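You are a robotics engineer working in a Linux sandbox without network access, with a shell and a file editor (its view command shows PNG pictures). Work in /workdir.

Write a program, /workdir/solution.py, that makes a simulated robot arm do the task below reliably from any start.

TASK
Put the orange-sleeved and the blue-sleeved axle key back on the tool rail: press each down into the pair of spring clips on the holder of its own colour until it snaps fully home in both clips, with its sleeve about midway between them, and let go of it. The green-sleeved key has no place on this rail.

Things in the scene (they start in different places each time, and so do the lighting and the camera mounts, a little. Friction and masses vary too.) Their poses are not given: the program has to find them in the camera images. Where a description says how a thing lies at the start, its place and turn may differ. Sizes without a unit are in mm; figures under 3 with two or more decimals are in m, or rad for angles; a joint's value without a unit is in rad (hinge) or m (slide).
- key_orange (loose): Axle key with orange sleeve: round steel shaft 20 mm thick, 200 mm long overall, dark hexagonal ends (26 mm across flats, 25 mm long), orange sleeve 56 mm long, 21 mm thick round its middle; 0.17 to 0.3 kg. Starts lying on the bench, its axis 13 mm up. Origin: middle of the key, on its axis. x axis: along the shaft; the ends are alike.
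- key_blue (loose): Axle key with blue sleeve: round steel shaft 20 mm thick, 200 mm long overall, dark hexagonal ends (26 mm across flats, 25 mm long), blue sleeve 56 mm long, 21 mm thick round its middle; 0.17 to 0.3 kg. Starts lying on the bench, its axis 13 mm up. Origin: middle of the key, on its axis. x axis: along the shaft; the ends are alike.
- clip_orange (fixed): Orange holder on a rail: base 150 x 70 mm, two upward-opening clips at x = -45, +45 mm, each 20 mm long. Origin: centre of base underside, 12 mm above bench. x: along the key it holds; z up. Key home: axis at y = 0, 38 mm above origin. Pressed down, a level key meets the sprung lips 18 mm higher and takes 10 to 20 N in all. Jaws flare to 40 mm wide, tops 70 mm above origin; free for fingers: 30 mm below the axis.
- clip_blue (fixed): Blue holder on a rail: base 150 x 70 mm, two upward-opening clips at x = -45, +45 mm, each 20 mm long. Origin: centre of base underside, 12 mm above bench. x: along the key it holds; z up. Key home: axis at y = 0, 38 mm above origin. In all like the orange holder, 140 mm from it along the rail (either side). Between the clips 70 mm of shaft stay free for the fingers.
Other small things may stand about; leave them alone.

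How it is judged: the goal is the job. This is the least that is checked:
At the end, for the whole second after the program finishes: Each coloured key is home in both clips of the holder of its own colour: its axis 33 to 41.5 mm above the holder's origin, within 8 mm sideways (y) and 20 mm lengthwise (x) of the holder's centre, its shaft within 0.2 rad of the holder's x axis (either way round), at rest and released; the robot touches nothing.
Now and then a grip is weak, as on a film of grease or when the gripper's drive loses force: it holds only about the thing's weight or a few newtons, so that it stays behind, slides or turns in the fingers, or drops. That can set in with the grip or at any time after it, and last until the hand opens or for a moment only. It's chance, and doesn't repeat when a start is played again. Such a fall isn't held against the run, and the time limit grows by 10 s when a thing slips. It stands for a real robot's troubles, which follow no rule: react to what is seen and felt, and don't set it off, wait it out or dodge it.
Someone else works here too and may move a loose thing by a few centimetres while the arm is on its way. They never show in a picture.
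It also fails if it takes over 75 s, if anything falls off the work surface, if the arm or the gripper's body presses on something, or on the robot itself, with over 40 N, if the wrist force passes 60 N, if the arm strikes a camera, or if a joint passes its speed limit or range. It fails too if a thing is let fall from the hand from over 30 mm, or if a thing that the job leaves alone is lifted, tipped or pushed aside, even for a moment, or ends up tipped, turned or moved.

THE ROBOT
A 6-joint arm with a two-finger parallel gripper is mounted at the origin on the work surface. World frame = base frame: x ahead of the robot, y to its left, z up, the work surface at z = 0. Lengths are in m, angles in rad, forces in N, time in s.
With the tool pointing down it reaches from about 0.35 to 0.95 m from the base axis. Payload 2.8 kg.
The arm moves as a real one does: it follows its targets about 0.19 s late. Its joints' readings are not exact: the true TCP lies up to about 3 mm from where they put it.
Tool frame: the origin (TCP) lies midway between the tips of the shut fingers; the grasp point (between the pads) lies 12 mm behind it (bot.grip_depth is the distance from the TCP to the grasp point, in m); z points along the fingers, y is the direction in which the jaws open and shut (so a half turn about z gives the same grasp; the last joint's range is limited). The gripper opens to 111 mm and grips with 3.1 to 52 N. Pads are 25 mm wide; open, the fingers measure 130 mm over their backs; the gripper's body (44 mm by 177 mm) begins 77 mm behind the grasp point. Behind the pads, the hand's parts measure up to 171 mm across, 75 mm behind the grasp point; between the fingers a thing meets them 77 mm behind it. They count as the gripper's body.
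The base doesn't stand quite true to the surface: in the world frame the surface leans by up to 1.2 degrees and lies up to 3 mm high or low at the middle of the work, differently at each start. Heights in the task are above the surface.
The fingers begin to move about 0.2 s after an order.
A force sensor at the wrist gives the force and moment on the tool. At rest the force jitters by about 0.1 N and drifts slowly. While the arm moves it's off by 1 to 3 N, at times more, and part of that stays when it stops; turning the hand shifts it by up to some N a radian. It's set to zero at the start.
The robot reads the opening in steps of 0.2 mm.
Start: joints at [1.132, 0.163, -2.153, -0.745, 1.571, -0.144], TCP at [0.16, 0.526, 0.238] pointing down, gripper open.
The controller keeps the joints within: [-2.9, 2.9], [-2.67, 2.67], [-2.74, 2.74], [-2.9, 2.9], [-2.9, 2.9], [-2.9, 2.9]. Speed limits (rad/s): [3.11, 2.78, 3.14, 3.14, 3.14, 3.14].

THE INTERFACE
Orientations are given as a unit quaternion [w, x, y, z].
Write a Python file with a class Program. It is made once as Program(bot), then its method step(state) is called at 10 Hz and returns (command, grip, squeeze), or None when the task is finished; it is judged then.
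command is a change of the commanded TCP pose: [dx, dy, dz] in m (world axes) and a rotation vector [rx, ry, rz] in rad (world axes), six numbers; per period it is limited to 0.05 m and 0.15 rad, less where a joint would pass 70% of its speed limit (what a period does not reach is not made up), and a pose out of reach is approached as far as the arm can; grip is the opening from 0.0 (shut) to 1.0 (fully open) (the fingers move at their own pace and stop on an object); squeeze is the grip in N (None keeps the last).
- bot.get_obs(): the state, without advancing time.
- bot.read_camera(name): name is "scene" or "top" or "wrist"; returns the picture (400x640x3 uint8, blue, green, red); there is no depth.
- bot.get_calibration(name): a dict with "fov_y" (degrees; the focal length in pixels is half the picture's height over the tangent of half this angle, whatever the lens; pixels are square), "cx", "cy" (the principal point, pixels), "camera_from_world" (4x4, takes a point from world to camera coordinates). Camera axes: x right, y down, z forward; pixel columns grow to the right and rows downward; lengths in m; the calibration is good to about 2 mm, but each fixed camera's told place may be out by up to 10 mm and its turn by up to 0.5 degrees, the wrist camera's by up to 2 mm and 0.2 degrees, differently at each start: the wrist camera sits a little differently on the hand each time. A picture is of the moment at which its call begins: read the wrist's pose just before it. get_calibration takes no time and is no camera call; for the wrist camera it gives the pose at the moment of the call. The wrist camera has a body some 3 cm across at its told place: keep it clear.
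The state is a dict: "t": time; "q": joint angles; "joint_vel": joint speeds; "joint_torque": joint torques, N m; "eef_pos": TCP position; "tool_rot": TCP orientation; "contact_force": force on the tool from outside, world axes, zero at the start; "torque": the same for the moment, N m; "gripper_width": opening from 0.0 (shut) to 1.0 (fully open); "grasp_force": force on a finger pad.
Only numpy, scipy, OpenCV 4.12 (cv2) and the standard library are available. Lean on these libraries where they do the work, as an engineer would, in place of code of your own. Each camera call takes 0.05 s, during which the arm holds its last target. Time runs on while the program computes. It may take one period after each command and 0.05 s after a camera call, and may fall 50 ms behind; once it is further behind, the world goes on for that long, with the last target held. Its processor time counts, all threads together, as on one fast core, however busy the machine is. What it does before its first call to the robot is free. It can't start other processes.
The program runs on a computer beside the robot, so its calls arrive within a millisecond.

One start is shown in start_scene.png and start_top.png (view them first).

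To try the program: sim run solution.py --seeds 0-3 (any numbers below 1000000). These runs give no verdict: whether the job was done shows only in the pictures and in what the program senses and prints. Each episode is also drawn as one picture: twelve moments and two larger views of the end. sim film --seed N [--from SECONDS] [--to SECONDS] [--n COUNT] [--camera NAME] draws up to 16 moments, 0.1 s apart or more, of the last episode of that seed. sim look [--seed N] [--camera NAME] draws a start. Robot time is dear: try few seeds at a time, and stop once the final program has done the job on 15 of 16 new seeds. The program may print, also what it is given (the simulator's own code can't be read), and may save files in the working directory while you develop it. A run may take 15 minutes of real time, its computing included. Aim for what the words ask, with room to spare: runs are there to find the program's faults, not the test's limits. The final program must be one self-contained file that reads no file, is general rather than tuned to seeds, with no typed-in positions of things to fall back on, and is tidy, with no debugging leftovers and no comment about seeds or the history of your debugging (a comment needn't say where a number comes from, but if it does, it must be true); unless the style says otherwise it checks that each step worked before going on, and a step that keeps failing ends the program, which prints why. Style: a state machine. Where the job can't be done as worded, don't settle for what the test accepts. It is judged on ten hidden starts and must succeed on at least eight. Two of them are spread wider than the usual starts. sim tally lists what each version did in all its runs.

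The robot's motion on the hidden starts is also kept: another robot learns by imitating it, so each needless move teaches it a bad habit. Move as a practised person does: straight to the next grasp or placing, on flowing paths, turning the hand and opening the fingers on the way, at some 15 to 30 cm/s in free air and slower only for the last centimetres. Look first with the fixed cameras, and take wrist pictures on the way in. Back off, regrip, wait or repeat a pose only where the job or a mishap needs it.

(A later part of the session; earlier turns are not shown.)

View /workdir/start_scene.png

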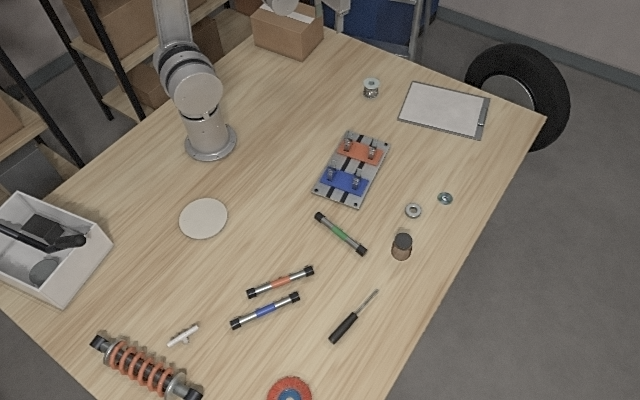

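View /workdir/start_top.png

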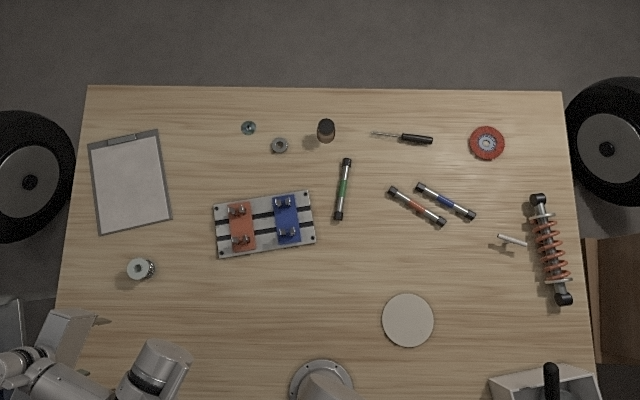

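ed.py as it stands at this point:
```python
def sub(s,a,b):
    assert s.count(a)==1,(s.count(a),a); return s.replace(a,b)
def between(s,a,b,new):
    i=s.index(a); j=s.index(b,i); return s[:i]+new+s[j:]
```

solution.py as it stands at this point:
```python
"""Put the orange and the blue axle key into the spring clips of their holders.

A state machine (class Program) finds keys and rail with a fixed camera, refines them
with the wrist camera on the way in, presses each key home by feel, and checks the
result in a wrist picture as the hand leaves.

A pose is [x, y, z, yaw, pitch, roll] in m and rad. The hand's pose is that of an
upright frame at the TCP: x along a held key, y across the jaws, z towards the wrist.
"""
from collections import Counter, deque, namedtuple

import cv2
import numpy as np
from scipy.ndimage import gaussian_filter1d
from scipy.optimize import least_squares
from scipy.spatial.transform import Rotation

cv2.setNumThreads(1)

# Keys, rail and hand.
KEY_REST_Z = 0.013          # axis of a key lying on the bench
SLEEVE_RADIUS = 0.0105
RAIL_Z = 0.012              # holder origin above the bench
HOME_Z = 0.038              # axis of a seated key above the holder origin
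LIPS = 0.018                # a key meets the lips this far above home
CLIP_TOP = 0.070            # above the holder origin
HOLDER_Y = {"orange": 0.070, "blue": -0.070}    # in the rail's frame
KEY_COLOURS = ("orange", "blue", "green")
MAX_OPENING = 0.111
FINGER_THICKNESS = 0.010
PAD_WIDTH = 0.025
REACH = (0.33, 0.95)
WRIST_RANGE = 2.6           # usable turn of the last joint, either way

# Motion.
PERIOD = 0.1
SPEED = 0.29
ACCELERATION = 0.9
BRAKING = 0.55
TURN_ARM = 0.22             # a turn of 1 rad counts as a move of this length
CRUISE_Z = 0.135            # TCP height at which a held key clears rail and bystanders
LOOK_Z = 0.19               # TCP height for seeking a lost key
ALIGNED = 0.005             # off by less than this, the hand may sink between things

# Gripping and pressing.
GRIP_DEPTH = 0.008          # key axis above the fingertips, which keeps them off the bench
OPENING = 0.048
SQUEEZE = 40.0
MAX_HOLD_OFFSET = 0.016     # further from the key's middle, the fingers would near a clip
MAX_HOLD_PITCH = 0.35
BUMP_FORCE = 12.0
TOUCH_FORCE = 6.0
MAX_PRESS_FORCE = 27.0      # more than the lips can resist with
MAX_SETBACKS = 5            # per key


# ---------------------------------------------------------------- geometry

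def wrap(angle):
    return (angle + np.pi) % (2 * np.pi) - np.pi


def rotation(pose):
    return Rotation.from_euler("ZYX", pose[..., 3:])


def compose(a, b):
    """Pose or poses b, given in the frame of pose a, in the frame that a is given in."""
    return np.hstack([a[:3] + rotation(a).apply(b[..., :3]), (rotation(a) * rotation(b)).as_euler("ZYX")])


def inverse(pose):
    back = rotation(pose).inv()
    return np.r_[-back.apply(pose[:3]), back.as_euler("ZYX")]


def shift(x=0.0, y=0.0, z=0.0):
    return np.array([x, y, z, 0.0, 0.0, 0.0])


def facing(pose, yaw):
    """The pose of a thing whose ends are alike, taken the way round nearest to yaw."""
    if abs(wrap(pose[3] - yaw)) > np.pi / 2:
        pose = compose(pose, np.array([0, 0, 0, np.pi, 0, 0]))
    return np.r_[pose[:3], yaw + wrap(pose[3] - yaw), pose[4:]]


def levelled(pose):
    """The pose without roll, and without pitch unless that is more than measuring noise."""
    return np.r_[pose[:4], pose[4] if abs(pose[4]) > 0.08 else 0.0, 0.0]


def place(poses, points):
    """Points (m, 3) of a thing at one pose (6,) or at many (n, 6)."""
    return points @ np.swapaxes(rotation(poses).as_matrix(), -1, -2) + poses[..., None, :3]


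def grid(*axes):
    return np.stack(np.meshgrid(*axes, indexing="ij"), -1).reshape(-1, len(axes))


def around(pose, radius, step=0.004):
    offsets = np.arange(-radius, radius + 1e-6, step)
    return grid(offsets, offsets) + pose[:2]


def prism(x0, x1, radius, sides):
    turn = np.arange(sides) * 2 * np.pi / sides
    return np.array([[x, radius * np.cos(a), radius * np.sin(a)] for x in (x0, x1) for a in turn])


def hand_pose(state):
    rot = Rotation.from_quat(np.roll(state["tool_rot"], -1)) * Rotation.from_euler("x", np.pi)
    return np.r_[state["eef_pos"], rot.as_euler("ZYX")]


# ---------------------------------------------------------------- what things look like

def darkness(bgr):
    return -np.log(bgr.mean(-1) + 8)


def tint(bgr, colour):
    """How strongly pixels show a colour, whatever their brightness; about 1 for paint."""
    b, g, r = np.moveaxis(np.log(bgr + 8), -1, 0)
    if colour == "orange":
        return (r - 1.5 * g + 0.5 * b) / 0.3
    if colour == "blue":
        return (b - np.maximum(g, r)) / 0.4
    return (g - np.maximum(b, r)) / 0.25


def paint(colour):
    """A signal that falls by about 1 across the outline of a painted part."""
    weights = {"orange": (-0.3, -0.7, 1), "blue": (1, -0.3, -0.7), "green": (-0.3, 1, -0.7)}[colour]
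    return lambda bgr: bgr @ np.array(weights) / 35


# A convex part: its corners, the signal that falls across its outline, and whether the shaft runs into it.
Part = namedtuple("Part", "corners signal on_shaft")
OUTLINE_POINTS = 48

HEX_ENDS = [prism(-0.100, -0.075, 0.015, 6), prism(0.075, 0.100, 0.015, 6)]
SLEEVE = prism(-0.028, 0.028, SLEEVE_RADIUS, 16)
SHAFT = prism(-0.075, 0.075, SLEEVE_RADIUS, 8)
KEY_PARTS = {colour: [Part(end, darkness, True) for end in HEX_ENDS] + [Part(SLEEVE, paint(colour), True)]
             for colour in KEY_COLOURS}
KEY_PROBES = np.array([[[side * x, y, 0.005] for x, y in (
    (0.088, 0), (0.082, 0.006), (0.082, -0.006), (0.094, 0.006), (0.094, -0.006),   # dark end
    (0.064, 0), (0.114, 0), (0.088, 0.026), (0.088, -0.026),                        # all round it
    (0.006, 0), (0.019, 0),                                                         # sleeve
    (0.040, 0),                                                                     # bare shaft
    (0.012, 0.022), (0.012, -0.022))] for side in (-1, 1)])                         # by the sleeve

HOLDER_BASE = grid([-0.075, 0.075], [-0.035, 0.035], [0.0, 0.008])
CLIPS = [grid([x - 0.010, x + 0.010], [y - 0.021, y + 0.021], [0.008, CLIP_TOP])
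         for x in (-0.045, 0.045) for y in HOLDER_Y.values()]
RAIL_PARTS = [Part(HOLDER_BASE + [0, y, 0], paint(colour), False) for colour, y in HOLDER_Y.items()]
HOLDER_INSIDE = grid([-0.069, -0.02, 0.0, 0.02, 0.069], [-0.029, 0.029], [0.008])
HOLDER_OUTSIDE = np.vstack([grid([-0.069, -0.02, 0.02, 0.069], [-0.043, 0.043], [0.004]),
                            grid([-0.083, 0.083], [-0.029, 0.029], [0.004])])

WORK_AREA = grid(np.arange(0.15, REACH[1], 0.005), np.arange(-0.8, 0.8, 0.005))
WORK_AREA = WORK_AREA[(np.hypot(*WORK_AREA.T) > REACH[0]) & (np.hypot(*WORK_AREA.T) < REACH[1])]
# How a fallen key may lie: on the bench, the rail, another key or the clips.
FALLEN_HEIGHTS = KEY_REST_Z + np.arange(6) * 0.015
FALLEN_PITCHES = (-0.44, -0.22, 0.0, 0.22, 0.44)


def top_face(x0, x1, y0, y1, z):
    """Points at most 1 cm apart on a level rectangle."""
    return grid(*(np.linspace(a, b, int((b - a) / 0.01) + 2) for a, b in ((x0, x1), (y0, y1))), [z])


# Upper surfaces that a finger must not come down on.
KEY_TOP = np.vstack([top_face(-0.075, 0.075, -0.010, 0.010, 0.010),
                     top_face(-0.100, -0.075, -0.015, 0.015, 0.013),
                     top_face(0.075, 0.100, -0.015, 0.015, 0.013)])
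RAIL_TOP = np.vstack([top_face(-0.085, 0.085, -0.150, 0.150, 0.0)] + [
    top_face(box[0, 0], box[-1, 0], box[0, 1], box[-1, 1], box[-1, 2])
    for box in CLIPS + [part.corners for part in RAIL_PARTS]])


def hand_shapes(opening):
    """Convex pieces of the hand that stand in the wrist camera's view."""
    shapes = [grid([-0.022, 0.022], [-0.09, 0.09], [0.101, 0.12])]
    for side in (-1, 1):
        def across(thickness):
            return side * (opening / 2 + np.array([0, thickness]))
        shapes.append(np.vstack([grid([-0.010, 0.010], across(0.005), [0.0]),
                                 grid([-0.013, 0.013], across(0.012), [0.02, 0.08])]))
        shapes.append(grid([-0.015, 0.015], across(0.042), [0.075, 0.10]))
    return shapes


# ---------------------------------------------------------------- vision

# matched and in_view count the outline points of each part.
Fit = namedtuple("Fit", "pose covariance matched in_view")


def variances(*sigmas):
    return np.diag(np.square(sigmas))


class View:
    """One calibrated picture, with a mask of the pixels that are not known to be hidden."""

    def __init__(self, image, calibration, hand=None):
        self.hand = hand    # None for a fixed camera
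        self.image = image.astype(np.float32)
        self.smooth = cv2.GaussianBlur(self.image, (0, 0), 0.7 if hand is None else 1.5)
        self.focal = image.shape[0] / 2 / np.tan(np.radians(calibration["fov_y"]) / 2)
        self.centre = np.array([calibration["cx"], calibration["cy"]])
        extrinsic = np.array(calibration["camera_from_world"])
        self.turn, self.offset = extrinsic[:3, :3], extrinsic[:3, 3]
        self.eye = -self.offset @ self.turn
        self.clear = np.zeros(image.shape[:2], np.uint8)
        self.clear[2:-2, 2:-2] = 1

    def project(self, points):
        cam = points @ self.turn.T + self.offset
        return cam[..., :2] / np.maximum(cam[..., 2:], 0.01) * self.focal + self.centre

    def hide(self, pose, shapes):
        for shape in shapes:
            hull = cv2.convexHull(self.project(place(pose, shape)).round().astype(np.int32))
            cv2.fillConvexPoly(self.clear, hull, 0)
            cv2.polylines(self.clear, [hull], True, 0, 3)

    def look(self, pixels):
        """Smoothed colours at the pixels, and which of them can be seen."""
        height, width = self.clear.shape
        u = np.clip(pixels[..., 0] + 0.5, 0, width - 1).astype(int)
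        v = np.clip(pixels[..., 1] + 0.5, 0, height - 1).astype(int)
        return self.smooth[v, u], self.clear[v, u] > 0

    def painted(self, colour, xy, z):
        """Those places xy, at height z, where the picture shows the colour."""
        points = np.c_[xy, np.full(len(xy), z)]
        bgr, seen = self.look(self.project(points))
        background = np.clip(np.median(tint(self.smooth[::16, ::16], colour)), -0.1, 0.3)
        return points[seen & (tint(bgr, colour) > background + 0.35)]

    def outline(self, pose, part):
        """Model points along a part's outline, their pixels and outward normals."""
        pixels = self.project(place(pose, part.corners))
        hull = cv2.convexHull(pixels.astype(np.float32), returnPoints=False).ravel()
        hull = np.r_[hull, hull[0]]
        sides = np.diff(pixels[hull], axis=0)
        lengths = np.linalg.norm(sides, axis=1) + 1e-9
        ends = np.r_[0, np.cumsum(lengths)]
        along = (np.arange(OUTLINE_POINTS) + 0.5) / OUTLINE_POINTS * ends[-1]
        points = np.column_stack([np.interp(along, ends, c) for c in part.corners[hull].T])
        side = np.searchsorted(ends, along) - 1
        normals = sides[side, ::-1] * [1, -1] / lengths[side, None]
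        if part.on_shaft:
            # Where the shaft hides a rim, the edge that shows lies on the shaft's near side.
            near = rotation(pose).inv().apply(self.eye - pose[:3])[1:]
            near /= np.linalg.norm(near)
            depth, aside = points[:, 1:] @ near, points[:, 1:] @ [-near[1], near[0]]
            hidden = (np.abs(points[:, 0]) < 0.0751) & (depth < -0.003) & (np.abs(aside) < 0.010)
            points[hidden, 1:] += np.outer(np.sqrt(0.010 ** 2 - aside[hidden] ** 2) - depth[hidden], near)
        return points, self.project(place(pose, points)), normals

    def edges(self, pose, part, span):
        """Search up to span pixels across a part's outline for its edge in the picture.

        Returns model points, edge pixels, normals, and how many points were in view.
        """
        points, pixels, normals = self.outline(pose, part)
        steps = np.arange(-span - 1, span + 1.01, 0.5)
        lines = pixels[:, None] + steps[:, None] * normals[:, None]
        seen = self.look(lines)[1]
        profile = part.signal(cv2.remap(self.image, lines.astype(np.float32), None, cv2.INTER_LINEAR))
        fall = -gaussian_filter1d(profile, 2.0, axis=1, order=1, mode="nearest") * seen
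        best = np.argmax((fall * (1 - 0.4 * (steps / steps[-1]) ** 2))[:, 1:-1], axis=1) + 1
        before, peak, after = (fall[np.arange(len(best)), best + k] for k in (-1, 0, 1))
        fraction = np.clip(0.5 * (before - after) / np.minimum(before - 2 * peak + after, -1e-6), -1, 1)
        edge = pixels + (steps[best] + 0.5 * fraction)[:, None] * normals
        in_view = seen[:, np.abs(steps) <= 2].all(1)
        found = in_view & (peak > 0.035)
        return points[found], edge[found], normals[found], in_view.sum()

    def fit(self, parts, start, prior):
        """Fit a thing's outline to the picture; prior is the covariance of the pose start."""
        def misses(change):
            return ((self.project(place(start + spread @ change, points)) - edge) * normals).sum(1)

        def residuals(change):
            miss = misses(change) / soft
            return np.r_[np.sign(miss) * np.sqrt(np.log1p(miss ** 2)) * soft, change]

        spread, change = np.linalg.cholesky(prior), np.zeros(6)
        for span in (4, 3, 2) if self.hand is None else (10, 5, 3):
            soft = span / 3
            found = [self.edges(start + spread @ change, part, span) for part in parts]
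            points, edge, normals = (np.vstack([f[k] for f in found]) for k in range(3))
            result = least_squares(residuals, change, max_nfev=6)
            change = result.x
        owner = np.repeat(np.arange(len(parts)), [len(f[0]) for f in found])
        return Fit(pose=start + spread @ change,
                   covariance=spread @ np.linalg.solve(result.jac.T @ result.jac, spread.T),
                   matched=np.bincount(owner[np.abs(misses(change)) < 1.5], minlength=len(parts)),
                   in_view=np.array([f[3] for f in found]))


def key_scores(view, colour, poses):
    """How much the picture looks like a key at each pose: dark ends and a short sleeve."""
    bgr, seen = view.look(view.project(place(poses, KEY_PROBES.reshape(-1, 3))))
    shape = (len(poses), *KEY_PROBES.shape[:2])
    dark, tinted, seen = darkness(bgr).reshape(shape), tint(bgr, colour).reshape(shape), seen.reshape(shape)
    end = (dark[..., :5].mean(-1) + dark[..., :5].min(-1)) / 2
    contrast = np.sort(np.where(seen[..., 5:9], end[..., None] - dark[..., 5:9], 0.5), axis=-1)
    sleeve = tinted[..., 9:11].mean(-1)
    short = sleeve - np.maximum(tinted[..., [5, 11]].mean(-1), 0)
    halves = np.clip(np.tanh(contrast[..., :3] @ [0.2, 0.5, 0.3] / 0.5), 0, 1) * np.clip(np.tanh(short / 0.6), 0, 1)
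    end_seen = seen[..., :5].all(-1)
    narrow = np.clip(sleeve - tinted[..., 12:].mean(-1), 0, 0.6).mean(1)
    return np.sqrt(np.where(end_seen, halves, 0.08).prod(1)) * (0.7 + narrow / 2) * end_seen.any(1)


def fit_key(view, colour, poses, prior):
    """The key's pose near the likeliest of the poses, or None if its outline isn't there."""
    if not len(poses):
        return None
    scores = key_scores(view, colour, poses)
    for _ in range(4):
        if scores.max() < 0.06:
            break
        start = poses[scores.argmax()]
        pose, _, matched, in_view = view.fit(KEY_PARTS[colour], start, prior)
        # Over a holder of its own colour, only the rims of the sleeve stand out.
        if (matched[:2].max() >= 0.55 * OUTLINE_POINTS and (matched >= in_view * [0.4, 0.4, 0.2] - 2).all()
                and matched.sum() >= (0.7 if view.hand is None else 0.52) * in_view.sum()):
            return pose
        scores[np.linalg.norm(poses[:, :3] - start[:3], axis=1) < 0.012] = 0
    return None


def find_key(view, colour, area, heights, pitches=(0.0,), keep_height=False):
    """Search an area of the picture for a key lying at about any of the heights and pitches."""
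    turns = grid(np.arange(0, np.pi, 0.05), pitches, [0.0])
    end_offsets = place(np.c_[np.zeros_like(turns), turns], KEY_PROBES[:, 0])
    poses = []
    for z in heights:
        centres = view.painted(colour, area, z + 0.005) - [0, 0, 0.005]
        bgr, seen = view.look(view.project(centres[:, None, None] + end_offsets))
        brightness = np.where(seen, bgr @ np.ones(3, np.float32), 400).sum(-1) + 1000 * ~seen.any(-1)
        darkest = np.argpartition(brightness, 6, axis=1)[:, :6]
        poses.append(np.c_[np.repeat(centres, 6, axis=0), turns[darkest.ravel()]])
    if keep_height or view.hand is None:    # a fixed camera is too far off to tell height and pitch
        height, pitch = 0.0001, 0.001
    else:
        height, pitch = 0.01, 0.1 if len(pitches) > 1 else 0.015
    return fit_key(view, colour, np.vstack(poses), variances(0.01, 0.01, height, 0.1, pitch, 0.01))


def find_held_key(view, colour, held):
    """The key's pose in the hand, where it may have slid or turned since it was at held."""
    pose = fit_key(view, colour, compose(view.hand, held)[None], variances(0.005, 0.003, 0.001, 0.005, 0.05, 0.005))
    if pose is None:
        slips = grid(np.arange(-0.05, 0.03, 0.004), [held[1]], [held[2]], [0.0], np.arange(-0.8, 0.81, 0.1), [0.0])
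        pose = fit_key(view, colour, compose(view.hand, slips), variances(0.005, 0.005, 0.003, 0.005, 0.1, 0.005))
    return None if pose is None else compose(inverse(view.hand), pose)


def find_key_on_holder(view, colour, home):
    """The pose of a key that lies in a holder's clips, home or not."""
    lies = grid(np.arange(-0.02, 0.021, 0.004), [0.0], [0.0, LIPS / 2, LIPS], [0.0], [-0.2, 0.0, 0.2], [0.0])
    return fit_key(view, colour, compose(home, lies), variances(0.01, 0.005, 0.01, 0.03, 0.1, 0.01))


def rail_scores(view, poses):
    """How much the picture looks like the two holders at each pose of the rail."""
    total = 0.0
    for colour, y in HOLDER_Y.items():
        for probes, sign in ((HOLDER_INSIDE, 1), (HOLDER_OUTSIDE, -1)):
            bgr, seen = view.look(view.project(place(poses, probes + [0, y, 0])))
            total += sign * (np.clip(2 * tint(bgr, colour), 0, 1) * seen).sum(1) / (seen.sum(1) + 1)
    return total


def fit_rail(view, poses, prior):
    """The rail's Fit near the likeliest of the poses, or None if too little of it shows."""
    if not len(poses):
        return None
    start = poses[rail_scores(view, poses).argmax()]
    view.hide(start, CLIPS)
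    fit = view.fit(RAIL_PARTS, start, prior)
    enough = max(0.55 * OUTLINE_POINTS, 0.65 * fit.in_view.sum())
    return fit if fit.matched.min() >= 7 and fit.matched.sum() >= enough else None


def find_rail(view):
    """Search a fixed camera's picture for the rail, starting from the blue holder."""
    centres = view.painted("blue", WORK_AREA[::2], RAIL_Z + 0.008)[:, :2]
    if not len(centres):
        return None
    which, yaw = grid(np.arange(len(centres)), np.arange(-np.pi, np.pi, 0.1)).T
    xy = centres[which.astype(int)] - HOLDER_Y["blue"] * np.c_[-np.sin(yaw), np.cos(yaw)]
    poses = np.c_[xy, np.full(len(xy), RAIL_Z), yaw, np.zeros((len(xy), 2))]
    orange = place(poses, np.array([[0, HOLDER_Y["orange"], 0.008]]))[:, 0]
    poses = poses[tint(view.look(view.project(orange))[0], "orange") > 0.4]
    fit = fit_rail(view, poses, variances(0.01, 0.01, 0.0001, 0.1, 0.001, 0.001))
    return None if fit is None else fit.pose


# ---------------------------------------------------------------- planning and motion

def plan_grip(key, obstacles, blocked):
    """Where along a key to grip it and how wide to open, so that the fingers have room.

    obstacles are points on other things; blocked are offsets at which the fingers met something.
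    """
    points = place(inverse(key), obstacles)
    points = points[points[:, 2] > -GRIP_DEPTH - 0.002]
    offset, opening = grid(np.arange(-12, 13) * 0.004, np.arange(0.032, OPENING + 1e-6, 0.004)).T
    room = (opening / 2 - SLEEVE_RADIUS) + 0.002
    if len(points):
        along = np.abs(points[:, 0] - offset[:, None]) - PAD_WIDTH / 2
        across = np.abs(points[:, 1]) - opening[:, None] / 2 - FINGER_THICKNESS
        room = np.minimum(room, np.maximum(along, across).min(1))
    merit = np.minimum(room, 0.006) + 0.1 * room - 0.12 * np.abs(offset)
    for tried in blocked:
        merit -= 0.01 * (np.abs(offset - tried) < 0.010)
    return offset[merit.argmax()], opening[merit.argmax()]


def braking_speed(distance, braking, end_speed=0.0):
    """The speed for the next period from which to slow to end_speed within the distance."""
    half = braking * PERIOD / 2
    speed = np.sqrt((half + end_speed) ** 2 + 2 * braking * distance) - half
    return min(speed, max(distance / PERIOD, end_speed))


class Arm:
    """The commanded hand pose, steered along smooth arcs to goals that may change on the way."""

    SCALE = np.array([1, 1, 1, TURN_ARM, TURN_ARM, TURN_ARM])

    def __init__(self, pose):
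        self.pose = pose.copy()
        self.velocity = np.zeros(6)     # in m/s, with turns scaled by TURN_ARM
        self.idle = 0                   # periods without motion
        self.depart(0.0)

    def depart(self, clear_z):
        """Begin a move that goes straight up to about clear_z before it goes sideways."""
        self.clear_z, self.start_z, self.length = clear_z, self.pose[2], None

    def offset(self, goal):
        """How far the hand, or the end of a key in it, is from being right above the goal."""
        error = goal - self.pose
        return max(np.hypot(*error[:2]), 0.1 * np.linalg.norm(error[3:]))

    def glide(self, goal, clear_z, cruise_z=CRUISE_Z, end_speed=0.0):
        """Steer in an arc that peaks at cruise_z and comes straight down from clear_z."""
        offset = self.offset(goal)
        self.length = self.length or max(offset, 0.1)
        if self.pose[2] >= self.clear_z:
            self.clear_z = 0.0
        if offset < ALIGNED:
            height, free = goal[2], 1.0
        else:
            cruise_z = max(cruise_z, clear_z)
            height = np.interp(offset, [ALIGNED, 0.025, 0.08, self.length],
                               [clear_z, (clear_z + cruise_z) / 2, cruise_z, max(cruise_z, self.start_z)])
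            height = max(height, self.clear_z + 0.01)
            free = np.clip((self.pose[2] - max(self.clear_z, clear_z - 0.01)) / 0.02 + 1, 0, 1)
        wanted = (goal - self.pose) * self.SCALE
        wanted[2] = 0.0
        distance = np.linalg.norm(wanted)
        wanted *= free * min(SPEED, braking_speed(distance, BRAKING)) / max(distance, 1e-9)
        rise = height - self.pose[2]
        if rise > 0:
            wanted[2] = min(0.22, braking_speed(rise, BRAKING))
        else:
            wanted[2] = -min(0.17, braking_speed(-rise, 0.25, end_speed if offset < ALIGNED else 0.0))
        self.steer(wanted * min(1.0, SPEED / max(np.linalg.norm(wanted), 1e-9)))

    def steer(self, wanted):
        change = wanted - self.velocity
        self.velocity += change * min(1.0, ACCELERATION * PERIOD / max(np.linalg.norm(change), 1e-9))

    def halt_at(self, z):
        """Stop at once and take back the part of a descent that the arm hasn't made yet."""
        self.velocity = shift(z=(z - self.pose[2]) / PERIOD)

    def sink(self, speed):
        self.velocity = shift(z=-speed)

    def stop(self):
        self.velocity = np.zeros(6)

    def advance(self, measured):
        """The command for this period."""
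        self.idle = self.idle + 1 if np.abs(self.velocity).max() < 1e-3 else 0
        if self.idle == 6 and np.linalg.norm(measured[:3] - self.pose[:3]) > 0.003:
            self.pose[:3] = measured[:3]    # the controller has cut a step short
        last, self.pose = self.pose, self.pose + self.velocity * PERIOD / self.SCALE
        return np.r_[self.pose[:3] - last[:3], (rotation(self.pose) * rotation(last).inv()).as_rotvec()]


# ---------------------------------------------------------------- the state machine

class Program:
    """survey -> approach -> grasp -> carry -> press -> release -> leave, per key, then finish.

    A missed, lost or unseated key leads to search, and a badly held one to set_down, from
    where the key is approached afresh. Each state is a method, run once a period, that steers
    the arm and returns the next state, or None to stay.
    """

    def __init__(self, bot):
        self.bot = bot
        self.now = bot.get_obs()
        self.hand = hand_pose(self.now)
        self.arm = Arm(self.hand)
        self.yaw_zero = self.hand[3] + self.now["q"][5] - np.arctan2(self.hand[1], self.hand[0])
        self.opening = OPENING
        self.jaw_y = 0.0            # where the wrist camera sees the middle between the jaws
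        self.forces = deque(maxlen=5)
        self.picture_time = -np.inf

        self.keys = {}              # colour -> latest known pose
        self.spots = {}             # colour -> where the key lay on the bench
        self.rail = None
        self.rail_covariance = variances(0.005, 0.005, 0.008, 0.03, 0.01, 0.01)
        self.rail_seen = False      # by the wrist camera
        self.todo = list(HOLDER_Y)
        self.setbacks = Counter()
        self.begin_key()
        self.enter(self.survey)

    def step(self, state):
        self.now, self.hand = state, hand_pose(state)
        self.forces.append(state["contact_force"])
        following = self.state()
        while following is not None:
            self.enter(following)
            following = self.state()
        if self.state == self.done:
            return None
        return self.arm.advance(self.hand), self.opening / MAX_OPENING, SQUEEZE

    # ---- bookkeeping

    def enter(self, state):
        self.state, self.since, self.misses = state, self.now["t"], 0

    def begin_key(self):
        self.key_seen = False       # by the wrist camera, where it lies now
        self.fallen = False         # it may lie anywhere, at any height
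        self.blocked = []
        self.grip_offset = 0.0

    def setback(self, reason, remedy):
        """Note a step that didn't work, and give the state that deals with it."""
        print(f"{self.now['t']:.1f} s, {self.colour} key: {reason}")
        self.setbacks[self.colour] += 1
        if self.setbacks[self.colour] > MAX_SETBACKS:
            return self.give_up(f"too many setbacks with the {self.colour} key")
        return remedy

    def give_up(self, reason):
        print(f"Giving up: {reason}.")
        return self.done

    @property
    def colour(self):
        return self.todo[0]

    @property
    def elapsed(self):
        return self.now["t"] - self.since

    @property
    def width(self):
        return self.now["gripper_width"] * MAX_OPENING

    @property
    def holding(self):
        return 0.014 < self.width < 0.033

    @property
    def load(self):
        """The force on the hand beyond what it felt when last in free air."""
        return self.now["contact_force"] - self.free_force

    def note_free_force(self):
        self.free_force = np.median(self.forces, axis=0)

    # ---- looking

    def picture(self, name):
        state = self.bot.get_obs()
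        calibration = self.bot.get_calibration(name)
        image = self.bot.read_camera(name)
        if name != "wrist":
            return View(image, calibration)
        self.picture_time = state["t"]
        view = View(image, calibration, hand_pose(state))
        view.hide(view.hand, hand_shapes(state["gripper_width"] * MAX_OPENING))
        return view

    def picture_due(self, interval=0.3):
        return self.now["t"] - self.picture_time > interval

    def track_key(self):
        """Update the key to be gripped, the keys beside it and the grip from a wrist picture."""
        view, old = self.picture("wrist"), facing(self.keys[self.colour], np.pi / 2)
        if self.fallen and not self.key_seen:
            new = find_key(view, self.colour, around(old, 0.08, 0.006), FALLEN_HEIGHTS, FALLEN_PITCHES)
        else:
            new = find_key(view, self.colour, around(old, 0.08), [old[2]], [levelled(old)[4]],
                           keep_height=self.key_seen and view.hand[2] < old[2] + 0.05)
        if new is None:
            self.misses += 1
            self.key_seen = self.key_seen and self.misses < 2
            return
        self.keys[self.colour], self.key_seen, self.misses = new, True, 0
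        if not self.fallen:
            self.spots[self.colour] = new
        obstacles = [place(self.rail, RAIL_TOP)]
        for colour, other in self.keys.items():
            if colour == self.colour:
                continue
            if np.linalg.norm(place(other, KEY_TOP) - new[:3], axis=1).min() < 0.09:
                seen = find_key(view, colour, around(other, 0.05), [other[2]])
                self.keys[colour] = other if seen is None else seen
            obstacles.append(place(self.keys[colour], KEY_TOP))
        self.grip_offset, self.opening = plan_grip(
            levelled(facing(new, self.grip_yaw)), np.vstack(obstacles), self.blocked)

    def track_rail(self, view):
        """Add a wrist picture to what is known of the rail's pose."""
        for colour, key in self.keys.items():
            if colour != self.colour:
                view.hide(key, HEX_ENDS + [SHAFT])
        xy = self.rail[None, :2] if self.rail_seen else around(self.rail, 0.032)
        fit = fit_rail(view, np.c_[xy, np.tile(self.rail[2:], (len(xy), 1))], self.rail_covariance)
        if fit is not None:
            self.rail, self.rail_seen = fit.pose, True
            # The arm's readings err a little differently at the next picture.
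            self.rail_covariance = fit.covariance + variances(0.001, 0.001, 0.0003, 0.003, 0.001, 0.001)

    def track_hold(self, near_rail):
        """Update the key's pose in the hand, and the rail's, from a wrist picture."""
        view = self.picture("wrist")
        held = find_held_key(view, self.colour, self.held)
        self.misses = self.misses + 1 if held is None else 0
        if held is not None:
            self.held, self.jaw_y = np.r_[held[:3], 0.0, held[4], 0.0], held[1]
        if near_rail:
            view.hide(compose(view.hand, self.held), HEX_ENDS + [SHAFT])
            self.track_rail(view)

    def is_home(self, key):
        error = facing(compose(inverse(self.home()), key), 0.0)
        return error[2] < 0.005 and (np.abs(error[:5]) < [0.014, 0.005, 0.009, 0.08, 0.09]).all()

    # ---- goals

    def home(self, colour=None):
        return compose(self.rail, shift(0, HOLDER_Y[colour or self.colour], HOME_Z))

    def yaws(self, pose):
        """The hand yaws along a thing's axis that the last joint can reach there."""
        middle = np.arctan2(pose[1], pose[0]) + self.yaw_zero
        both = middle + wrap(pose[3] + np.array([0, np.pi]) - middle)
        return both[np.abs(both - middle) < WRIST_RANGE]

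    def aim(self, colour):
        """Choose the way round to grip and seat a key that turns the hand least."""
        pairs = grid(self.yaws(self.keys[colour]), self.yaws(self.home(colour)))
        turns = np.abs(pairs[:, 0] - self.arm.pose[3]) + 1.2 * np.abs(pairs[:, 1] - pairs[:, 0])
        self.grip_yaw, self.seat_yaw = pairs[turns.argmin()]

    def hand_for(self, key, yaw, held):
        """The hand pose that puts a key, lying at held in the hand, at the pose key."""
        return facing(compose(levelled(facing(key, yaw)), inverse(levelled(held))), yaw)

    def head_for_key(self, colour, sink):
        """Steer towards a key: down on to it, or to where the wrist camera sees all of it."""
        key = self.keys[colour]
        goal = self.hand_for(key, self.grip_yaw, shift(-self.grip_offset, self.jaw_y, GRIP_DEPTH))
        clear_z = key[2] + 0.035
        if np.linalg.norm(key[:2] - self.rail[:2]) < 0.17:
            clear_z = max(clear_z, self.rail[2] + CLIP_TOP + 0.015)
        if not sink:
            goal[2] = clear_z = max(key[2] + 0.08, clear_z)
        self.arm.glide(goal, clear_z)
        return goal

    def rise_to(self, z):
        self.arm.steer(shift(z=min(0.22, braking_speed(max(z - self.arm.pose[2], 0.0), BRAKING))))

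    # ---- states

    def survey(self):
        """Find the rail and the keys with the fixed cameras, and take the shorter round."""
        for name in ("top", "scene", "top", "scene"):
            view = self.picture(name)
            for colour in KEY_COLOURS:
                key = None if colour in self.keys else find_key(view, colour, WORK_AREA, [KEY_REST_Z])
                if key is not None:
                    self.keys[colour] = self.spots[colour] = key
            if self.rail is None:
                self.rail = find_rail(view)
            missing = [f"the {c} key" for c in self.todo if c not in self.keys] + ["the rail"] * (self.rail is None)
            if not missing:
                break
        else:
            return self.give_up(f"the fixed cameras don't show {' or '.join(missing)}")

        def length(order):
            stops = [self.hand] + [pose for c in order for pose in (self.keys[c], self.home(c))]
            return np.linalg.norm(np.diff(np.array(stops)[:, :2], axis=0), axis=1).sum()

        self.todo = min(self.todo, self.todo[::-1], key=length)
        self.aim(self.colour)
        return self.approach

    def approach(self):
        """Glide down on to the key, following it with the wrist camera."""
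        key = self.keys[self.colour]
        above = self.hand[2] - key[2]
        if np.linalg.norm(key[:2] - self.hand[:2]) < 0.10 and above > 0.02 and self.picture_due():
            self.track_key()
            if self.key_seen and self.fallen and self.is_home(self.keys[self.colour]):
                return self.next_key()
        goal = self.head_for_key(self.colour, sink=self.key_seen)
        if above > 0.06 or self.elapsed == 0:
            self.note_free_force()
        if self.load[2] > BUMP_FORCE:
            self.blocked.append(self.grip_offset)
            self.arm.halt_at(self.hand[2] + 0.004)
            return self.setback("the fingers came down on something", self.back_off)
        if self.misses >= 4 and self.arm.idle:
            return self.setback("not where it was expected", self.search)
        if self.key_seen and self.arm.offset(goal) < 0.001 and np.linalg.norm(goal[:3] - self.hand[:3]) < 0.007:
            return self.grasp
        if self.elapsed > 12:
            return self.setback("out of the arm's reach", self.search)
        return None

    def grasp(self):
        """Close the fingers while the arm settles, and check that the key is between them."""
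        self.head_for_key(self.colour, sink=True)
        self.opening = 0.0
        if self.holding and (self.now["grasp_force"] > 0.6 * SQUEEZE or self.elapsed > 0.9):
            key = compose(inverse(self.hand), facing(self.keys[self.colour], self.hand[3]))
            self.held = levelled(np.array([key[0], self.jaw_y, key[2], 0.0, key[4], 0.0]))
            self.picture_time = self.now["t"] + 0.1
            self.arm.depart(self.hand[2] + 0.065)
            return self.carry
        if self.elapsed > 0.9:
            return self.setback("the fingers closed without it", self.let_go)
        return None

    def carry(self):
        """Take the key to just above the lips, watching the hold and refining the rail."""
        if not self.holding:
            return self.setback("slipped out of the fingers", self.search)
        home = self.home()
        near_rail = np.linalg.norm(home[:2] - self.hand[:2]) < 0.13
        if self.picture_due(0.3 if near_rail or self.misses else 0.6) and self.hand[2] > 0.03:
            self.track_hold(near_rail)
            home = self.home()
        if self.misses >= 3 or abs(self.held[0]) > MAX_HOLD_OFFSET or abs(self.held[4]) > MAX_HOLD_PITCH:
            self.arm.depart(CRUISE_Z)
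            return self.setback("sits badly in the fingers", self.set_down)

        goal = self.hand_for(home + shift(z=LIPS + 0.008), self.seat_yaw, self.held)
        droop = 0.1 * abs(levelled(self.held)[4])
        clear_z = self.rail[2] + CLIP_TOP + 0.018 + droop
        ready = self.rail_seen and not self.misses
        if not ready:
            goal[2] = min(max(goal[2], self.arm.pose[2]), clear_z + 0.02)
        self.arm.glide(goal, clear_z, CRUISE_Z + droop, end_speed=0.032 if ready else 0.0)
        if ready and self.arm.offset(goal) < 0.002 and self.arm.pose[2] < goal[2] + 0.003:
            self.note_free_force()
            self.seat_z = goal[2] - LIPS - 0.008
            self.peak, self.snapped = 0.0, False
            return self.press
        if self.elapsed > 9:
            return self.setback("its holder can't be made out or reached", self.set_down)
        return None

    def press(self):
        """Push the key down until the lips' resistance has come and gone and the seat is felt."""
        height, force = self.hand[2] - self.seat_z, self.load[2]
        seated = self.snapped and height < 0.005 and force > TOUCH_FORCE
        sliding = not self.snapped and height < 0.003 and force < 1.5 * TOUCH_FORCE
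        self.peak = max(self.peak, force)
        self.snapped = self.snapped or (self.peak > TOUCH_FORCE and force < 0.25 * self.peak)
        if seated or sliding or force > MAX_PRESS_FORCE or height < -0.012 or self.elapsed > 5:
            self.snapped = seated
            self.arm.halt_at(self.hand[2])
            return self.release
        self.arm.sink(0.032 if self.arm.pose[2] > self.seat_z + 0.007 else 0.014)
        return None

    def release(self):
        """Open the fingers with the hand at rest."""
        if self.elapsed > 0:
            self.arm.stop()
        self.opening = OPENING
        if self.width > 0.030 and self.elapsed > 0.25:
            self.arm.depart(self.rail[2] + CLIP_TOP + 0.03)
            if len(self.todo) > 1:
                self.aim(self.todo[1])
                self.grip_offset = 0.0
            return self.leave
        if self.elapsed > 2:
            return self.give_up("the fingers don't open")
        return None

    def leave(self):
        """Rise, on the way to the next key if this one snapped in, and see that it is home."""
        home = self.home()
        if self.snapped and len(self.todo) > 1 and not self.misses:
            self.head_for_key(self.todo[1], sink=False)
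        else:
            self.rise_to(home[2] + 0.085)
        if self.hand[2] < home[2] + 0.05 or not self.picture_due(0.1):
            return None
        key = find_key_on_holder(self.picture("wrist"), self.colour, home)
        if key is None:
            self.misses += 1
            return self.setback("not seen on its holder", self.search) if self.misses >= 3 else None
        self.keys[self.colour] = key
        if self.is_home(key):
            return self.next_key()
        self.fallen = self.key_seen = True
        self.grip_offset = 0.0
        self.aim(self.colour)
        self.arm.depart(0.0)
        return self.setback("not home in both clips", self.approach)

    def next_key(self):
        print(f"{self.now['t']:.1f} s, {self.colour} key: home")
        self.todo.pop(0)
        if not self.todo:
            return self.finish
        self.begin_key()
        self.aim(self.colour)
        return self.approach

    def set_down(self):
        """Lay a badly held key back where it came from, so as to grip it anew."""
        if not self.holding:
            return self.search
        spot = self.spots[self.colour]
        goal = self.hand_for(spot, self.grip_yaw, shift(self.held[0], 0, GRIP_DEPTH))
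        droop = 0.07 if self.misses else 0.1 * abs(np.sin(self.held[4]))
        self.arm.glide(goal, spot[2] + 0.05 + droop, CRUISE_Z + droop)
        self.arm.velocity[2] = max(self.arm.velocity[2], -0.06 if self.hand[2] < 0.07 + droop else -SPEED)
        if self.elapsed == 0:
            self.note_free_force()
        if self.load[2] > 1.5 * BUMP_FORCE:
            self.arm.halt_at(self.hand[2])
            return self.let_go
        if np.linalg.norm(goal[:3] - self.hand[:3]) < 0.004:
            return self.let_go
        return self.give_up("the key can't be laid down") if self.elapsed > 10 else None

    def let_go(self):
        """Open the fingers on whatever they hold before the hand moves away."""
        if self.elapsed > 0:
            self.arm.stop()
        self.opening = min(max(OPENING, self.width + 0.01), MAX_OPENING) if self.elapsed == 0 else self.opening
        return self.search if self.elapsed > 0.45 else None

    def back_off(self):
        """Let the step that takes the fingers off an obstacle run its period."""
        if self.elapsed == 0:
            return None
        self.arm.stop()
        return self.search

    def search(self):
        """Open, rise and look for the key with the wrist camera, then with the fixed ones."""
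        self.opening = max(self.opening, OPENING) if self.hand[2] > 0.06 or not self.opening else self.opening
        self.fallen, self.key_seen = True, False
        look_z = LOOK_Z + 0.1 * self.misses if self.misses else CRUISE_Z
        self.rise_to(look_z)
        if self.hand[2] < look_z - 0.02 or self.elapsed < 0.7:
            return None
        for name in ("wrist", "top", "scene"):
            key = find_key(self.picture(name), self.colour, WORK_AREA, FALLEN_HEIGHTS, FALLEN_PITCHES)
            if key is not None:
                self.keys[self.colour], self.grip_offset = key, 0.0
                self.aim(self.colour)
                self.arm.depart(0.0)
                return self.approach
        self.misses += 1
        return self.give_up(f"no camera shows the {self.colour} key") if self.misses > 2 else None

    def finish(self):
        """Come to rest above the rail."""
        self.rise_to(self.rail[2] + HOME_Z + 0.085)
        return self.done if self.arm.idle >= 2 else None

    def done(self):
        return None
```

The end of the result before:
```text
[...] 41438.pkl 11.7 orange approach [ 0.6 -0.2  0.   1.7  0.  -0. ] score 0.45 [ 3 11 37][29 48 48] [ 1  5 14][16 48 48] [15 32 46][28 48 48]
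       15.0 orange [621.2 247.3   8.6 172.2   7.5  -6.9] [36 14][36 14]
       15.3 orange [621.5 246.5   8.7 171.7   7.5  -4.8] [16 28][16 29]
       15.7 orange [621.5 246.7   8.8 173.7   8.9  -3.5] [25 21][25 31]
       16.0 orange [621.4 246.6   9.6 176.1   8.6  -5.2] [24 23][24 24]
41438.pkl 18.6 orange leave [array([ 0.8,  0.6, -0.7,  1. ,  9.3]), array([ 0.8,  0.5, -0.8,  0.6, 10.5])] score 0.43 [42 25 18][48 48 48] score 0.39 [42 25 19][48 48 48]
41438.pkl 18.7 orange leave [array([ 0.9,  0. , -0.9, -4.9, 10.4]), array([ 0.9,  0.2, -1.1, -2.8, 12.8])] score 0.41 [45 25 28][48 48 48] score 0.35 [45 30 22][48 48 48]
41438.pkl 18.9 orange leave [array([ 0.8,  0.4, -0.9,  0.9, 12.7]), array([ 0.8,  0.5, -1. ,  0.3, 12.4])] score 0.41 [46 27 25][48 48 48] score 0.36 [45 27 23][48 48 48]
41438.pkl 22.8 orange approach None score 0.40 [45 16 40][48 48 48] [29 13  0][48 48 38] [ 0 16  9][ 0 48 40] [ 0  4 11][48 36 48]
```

```bash
cd /workdir; cat > t5.py <<'E'
import pickle,sys,glob,time
import solution
from solution import *
np.set_printoptions(precision=1,suppress=True,linewidth=200)
info=[]
ks=solution.key_scores
def k2(v,c,p):
    s=ks(v,c,p); info.append(s.max()); return s
solution.key_scores=k2
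f0=View.fit
def f2(s,*a,**k):
    r=f0(s,*a,**k); info.append(r); return r
View.fit=f2
def draw(im,v,pose,parts,col):
    for p in parts:
        for q in v.outline(pose,p)[1]: cv2.circle(im,tuple((q*16*2+8).round().astype(int)),14,col,-1,cv2.LINE_AA,4)
res=[]
for f in sorted(glob.glob('data/r_*')):
    log,pics=pickle.load(open(f,'rb')); row=[]
    for p in pics:
        if p['state']!='carry': continue
        v=View(p['img'],p['cal'],hand_pose(p['obs'])); v.hide(v.hand,hand_shapes(p['obs']['gripper_width']*.111)); info.clear()
        k=find_held_key(v,p['colour'],p['held']); r=[i for i in info if isinstance(i,Fit)]
        if not r: row.append('none'); continue
        r=r[0]; row.append(f"{info[0]:.2f}:{r.matched[1]},{r.matched[2]}/{r.in_view[2]}"+('' if k is not None else '!!'))
        im=cv2.resize(p['img'],None,fx=2,fy=2); draw(im,v,r.pose,KEY_PARTS['blue'],(0,255,0)); res.append((r.matched[1],im[40:740,490:790]))
    print(*row)
res.sort(key=lambda r:r[0]); cv2.imwrite('m.png',np.hstack([r[1] for r in res[:6]]))
E
OMP_NUM_THREADS=1 python3 t5.py
```

View /workdir/m.png

```text
0.26:47,14/23 0.24:42,23/24 0.24:48,23/24 0.22:48,18/24 0.25:47,20/24 0.27:47,12/24 0.27:47,9/23 0.25:46,11/21 0.26:48,11/21 0.26:43,18/22 0.23:45,13/21 0.25:48,9/21
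0.24:48,13/21 0.19:48,15/21 0.24:46,18/21 0.24:45,12/21 0.23:45,12/21 0.25:41,14/20 0.24:45,16/20 0.24:33,20/20 0.23:47,20/20 0.23:44,16/20 0.24:44,12/20
0.24:44,11/21 0.24:44,13/21 0.25:47,13/21 0.25:41,12/21 0.24:40,7/21 0.21:29,11/21 0.21:35,8/21 0.24:48,12/21 0.25:48,15/21 0.25:48,14/21 0.24:47,13/21 0.24:46,8/21 0.21:45,8/21
0.27:48,17/21 0.27:32,21/21 0.27:43,17/21 0.26:46,17/21 0.25:42,12/21 0.23:48,6/21 0.23:47,6/21 0.26:47,11/21 0.26:48,11/21 0.26:46,14/21 0.25:48,15/21 0.23:47,10/21 0.21:47,7/21 0.19:47,8/21
0.25:41,17/23 0.25:41,13/23 0.23:35,18/24 0.19:37,14/24 0.22:41,17/22 0.17:43,12/23 0.20:39,13/23 0.17:46,17/22 0.23:41,12/22 0.22:41,7/22 0.18:40,8/23
```

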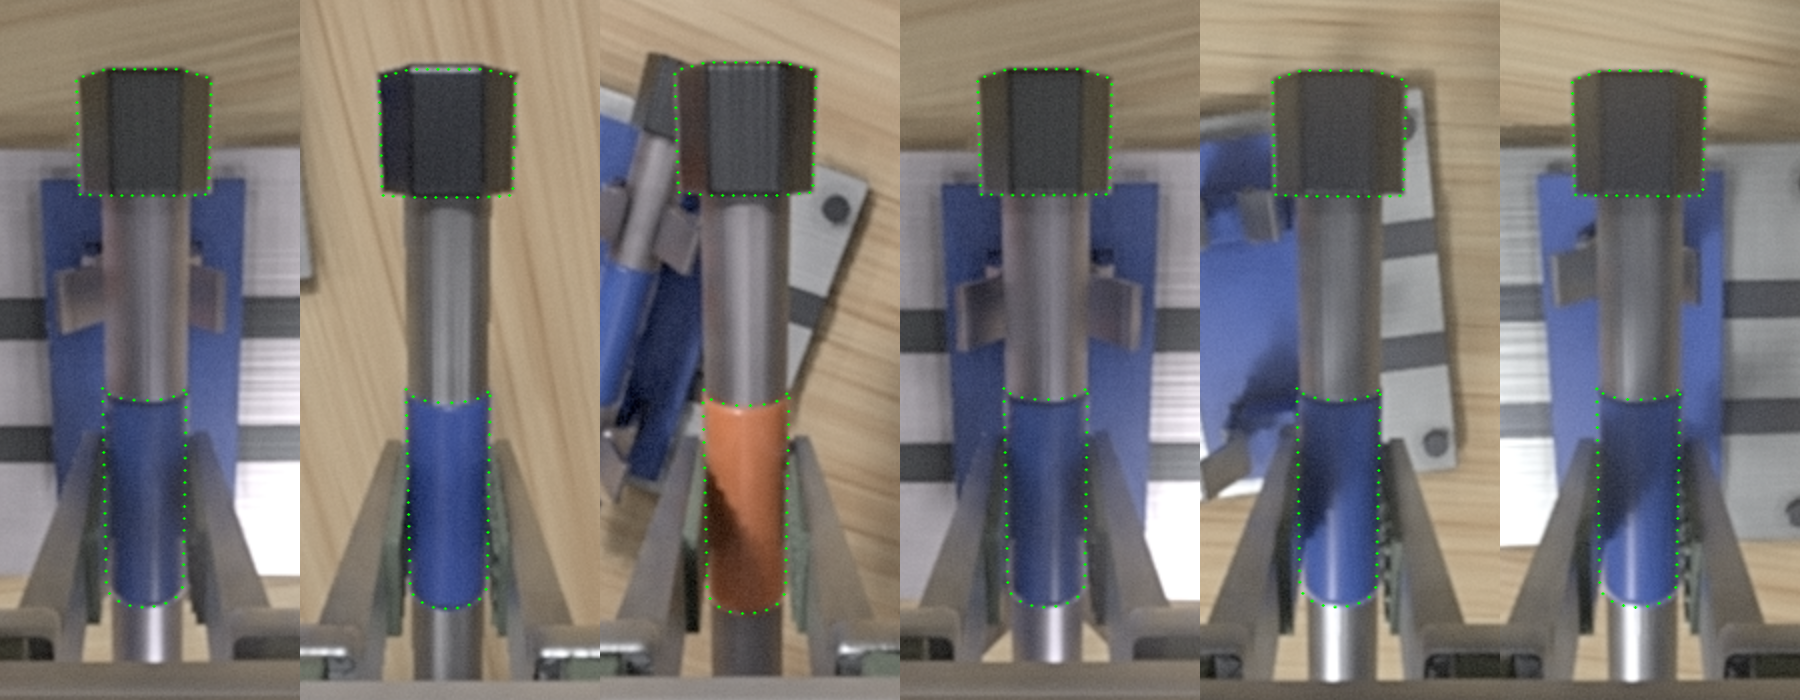

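```bash
cd /workdir; python3 - <<'E'
from ed import *
s=open('solution.py').read()
s=sub(s,'''def fit_key(view, colour, poses, prior):
    """The key's pose near the likeliest of the poses, or None if its outline isn't there."""''','''def fit_key(view, colour, poses, prior, share):
    """The key's pose near the likeliest of the poses, or None if not that share of its outline is there."""''')
s=between(s,"        # Over a holder of its own colour, only","            return pose\n",'''        # Over a holder of its own colour, only the rims of the sleeve stand out.
        least = in_view * np.r_[0.35 * (in_view[:2] == OUTLINE_POINTS), 0.15]
        if (matched[:2].max() >= share * OUTLINE_POINTS and matched.sum() >= share * in_view.sum()
                and (matched >= least).all()):
''')
s=sub(s,"    return fit_key(view, colour, np.vstack(poses), variances(0.01, 0.01, height, 0.1, pitch, 0.01))","    prior = variances(0.01, 0.01, height, 0.1, pitch, 0.01)\n    return fit_key(view, colour, np.vstack(poses), prior, 0.7 if view.hand is None else 0.54)")
s=sub(s,"    pose = fit_key(view, colour, compose(view.hand, held)[None], variances(0.005, 0.003, 0.001, 0.005, 0.05, 0.005))","    prior = variances(0.005, 0.003, 0.001, 0.005, 0.05, 0.005)\n    pose = fit_key(view, colour, compose(view.hand, held)[None], prior, 0.48)")
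s=sub(s,"compose(view.hand, slips), variances(0.005, 0.005, 0.003, 0.005, 0.1, 0.005))","compose(view.hand, slips), 4 * prior, 0.48)")
s=sub(s,"variances(0.01, 0.005, 0.01, 0.03, 0.1, 0.01))","variances(0.01, 0.005, 0.01, 0.03, 0.1, 0.01), 0.45)")
s=sub(s,"abs(pose[4]) > 0.08","abs(pose[4]) > 0.12")
s=sub(s,"ready = self.rail_seen and not self.misses","ready = self.rail_seen and self.misses < 2")
open('solution.py','w').write(s)
E
cat > inj.py <<'E'

class Program(Program):
    """first key: MODE[0], second key: MODE[1]"""
    def track_key(s):
        super().track_key()
        if s.mode()=='turn' and not s.setbacks[s.colour]: s.grip_offset=0.014
        if s.mode()=='off' and not s.setbacks[s.colour]: s.grip_offset=0.028
    def mode(s): return MODE[2-len(s.todo)] if s.todo else ''
    def inject(s,r):
        c,g,q=r; m=s.mode(); st=s.state.__name__
        if not s.todo or s.setbacks[s.colour]: return r
        d=np.linalg.norm(s.home()[:2]-s.hand[:2])
        if m.startswith('drop') and st=='carry' and d<float(m[4:]): g=0.4
        if m=='weak' and st=='press': q=3.1
        if m in('turn','off') and st=='carry' and 0.5<s.elapsed<1.3: q=3.1
        return c,g,q
E
mk(){ (cat solution.py devtail.py; echo "MODE=$2"; cat inj.py) > $1; }
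mk i1.py "('weak','drop0.16')"; mk i2.py "('turn','drop0.02')"; mk i3.py "('drop0.11','off')"
sim run i1.py --seeds 5-5; sim run i2.py --seeds 6-6; sim run i3.py --seeds 7-7
```

```text
seed 5: ran (30.23 s, 0.98 s of it while the program computed)
  peaks (forces smoothed over 0.04 s; joint_speed as a share of its limit): {'wrist_N': 24.27, 'joint_speed': 0.42}
  printed:
    5.1 s, orange key: slipped out of the fingers
       seat h=0.1 peak=18 held=[ 1.6  0.2 10.7  9.6] F=[-9. -3. 14.]
       home error [-0.8 -0.3 -0.9  1.4 -4.1] snapped True
    13.4 s, orange key: home
    20.8 s, blue key: slipped out of the fingers
       miss t=22.8 z=0.133 d=0.044
       miss t=23.8 z=0.071 d=0.001
       seat h=0.4 peak=17 held=[-0.5 -0.   7.5 51. ] F=[-7. -2.  7.]
       home error [ -0.8  -0.7  -0.8  -4.  -10.4] snapped True
    28.6 s, blue key: home
    data/r_1799218535836937568.pkl survey@0.0 approach@0.0 grasp@4.2 carry@4.7 search@5.1 approach@5.8 grasp@7.3 carry@7.8 press@11.1 release@12.4 leave@12.8 approach@13.4 grasp@16.8 carry@17.3 search@20.8 approach@21.6 grasp@24.4 carry@24.8 press@26.3 release@27.6 leave@28.0 finish@28.6 done@28.9
seed 5 drawn, picture: /workdir/pics/film_20_5.png
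1 run
seed 6: ran (29.42 s, 0.57 s of it while the program computed)
  peaks (forces smoothed over 0.04 s; joint_speed as a share of its limit): {'wrist_N': 42.62, 'joint_speed': 0.33}
  printed:
    6.7 s, orange key: sits badly in the fingers
       seat h=1.4 peak=21 held=[-0.4  0.2  6.  95.9] F=[-10.  -5.  20.]
       home error [ -2.1  -0.6   0.    3.3 -31.2] snapped True
    17.4 s, orange key: home
    22.5 s, blue key: sits badly in the fingers
       seat h=-0.4 peak=17 held=[-1.9  2.7  5.2  0. ] F=[-9.  9. 17.]
       home error [-1.6 -1.5  0.5  2.5 -0.6] snapped True
    27.8 s, blue key: home
    data/r_1799218589650277637.pkl survey@0.0 approach@0.0 grasp@4.5 carry@5.0 set_down@6.7 let_go@9.3 search@9.8 approach@10.7 grasp@12.2 carry@12.7 press@15.1 release@16.4 leave@16.8 approach@17.4 grasp@19.5 carry@20.0 set_down@22.5 search@22.6 approach@23.4 grasp@25.1 carry@25.6 press@25.7 release@26.8 leave@27.2 finish@27.8 done@28.1
seed 6 drawn, picture: /workdir/pics/film_21_6.png
1 run
seed 7: stopped at 11.62 s: the force at the wrist passed 60 N (11.62 s, 1.23 s of it while the program computed)
  peaks (forces smoothed over 0.04 s; joint_speed as a share of its limit): {'wrist_N': 61.18, 'joint_speed': 0.43}
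  printed:
    6.3 s, blue key: slipped out of the fingers
       miss t=8.0 z=0.136 d=0.057
       miss t=8.4 z=0.133 d=0.053
       miss t=10.8 z=0.047 d=0.047
seed 7 drawn, picture: /workdir/pics/film_22_7.png
1 run
```

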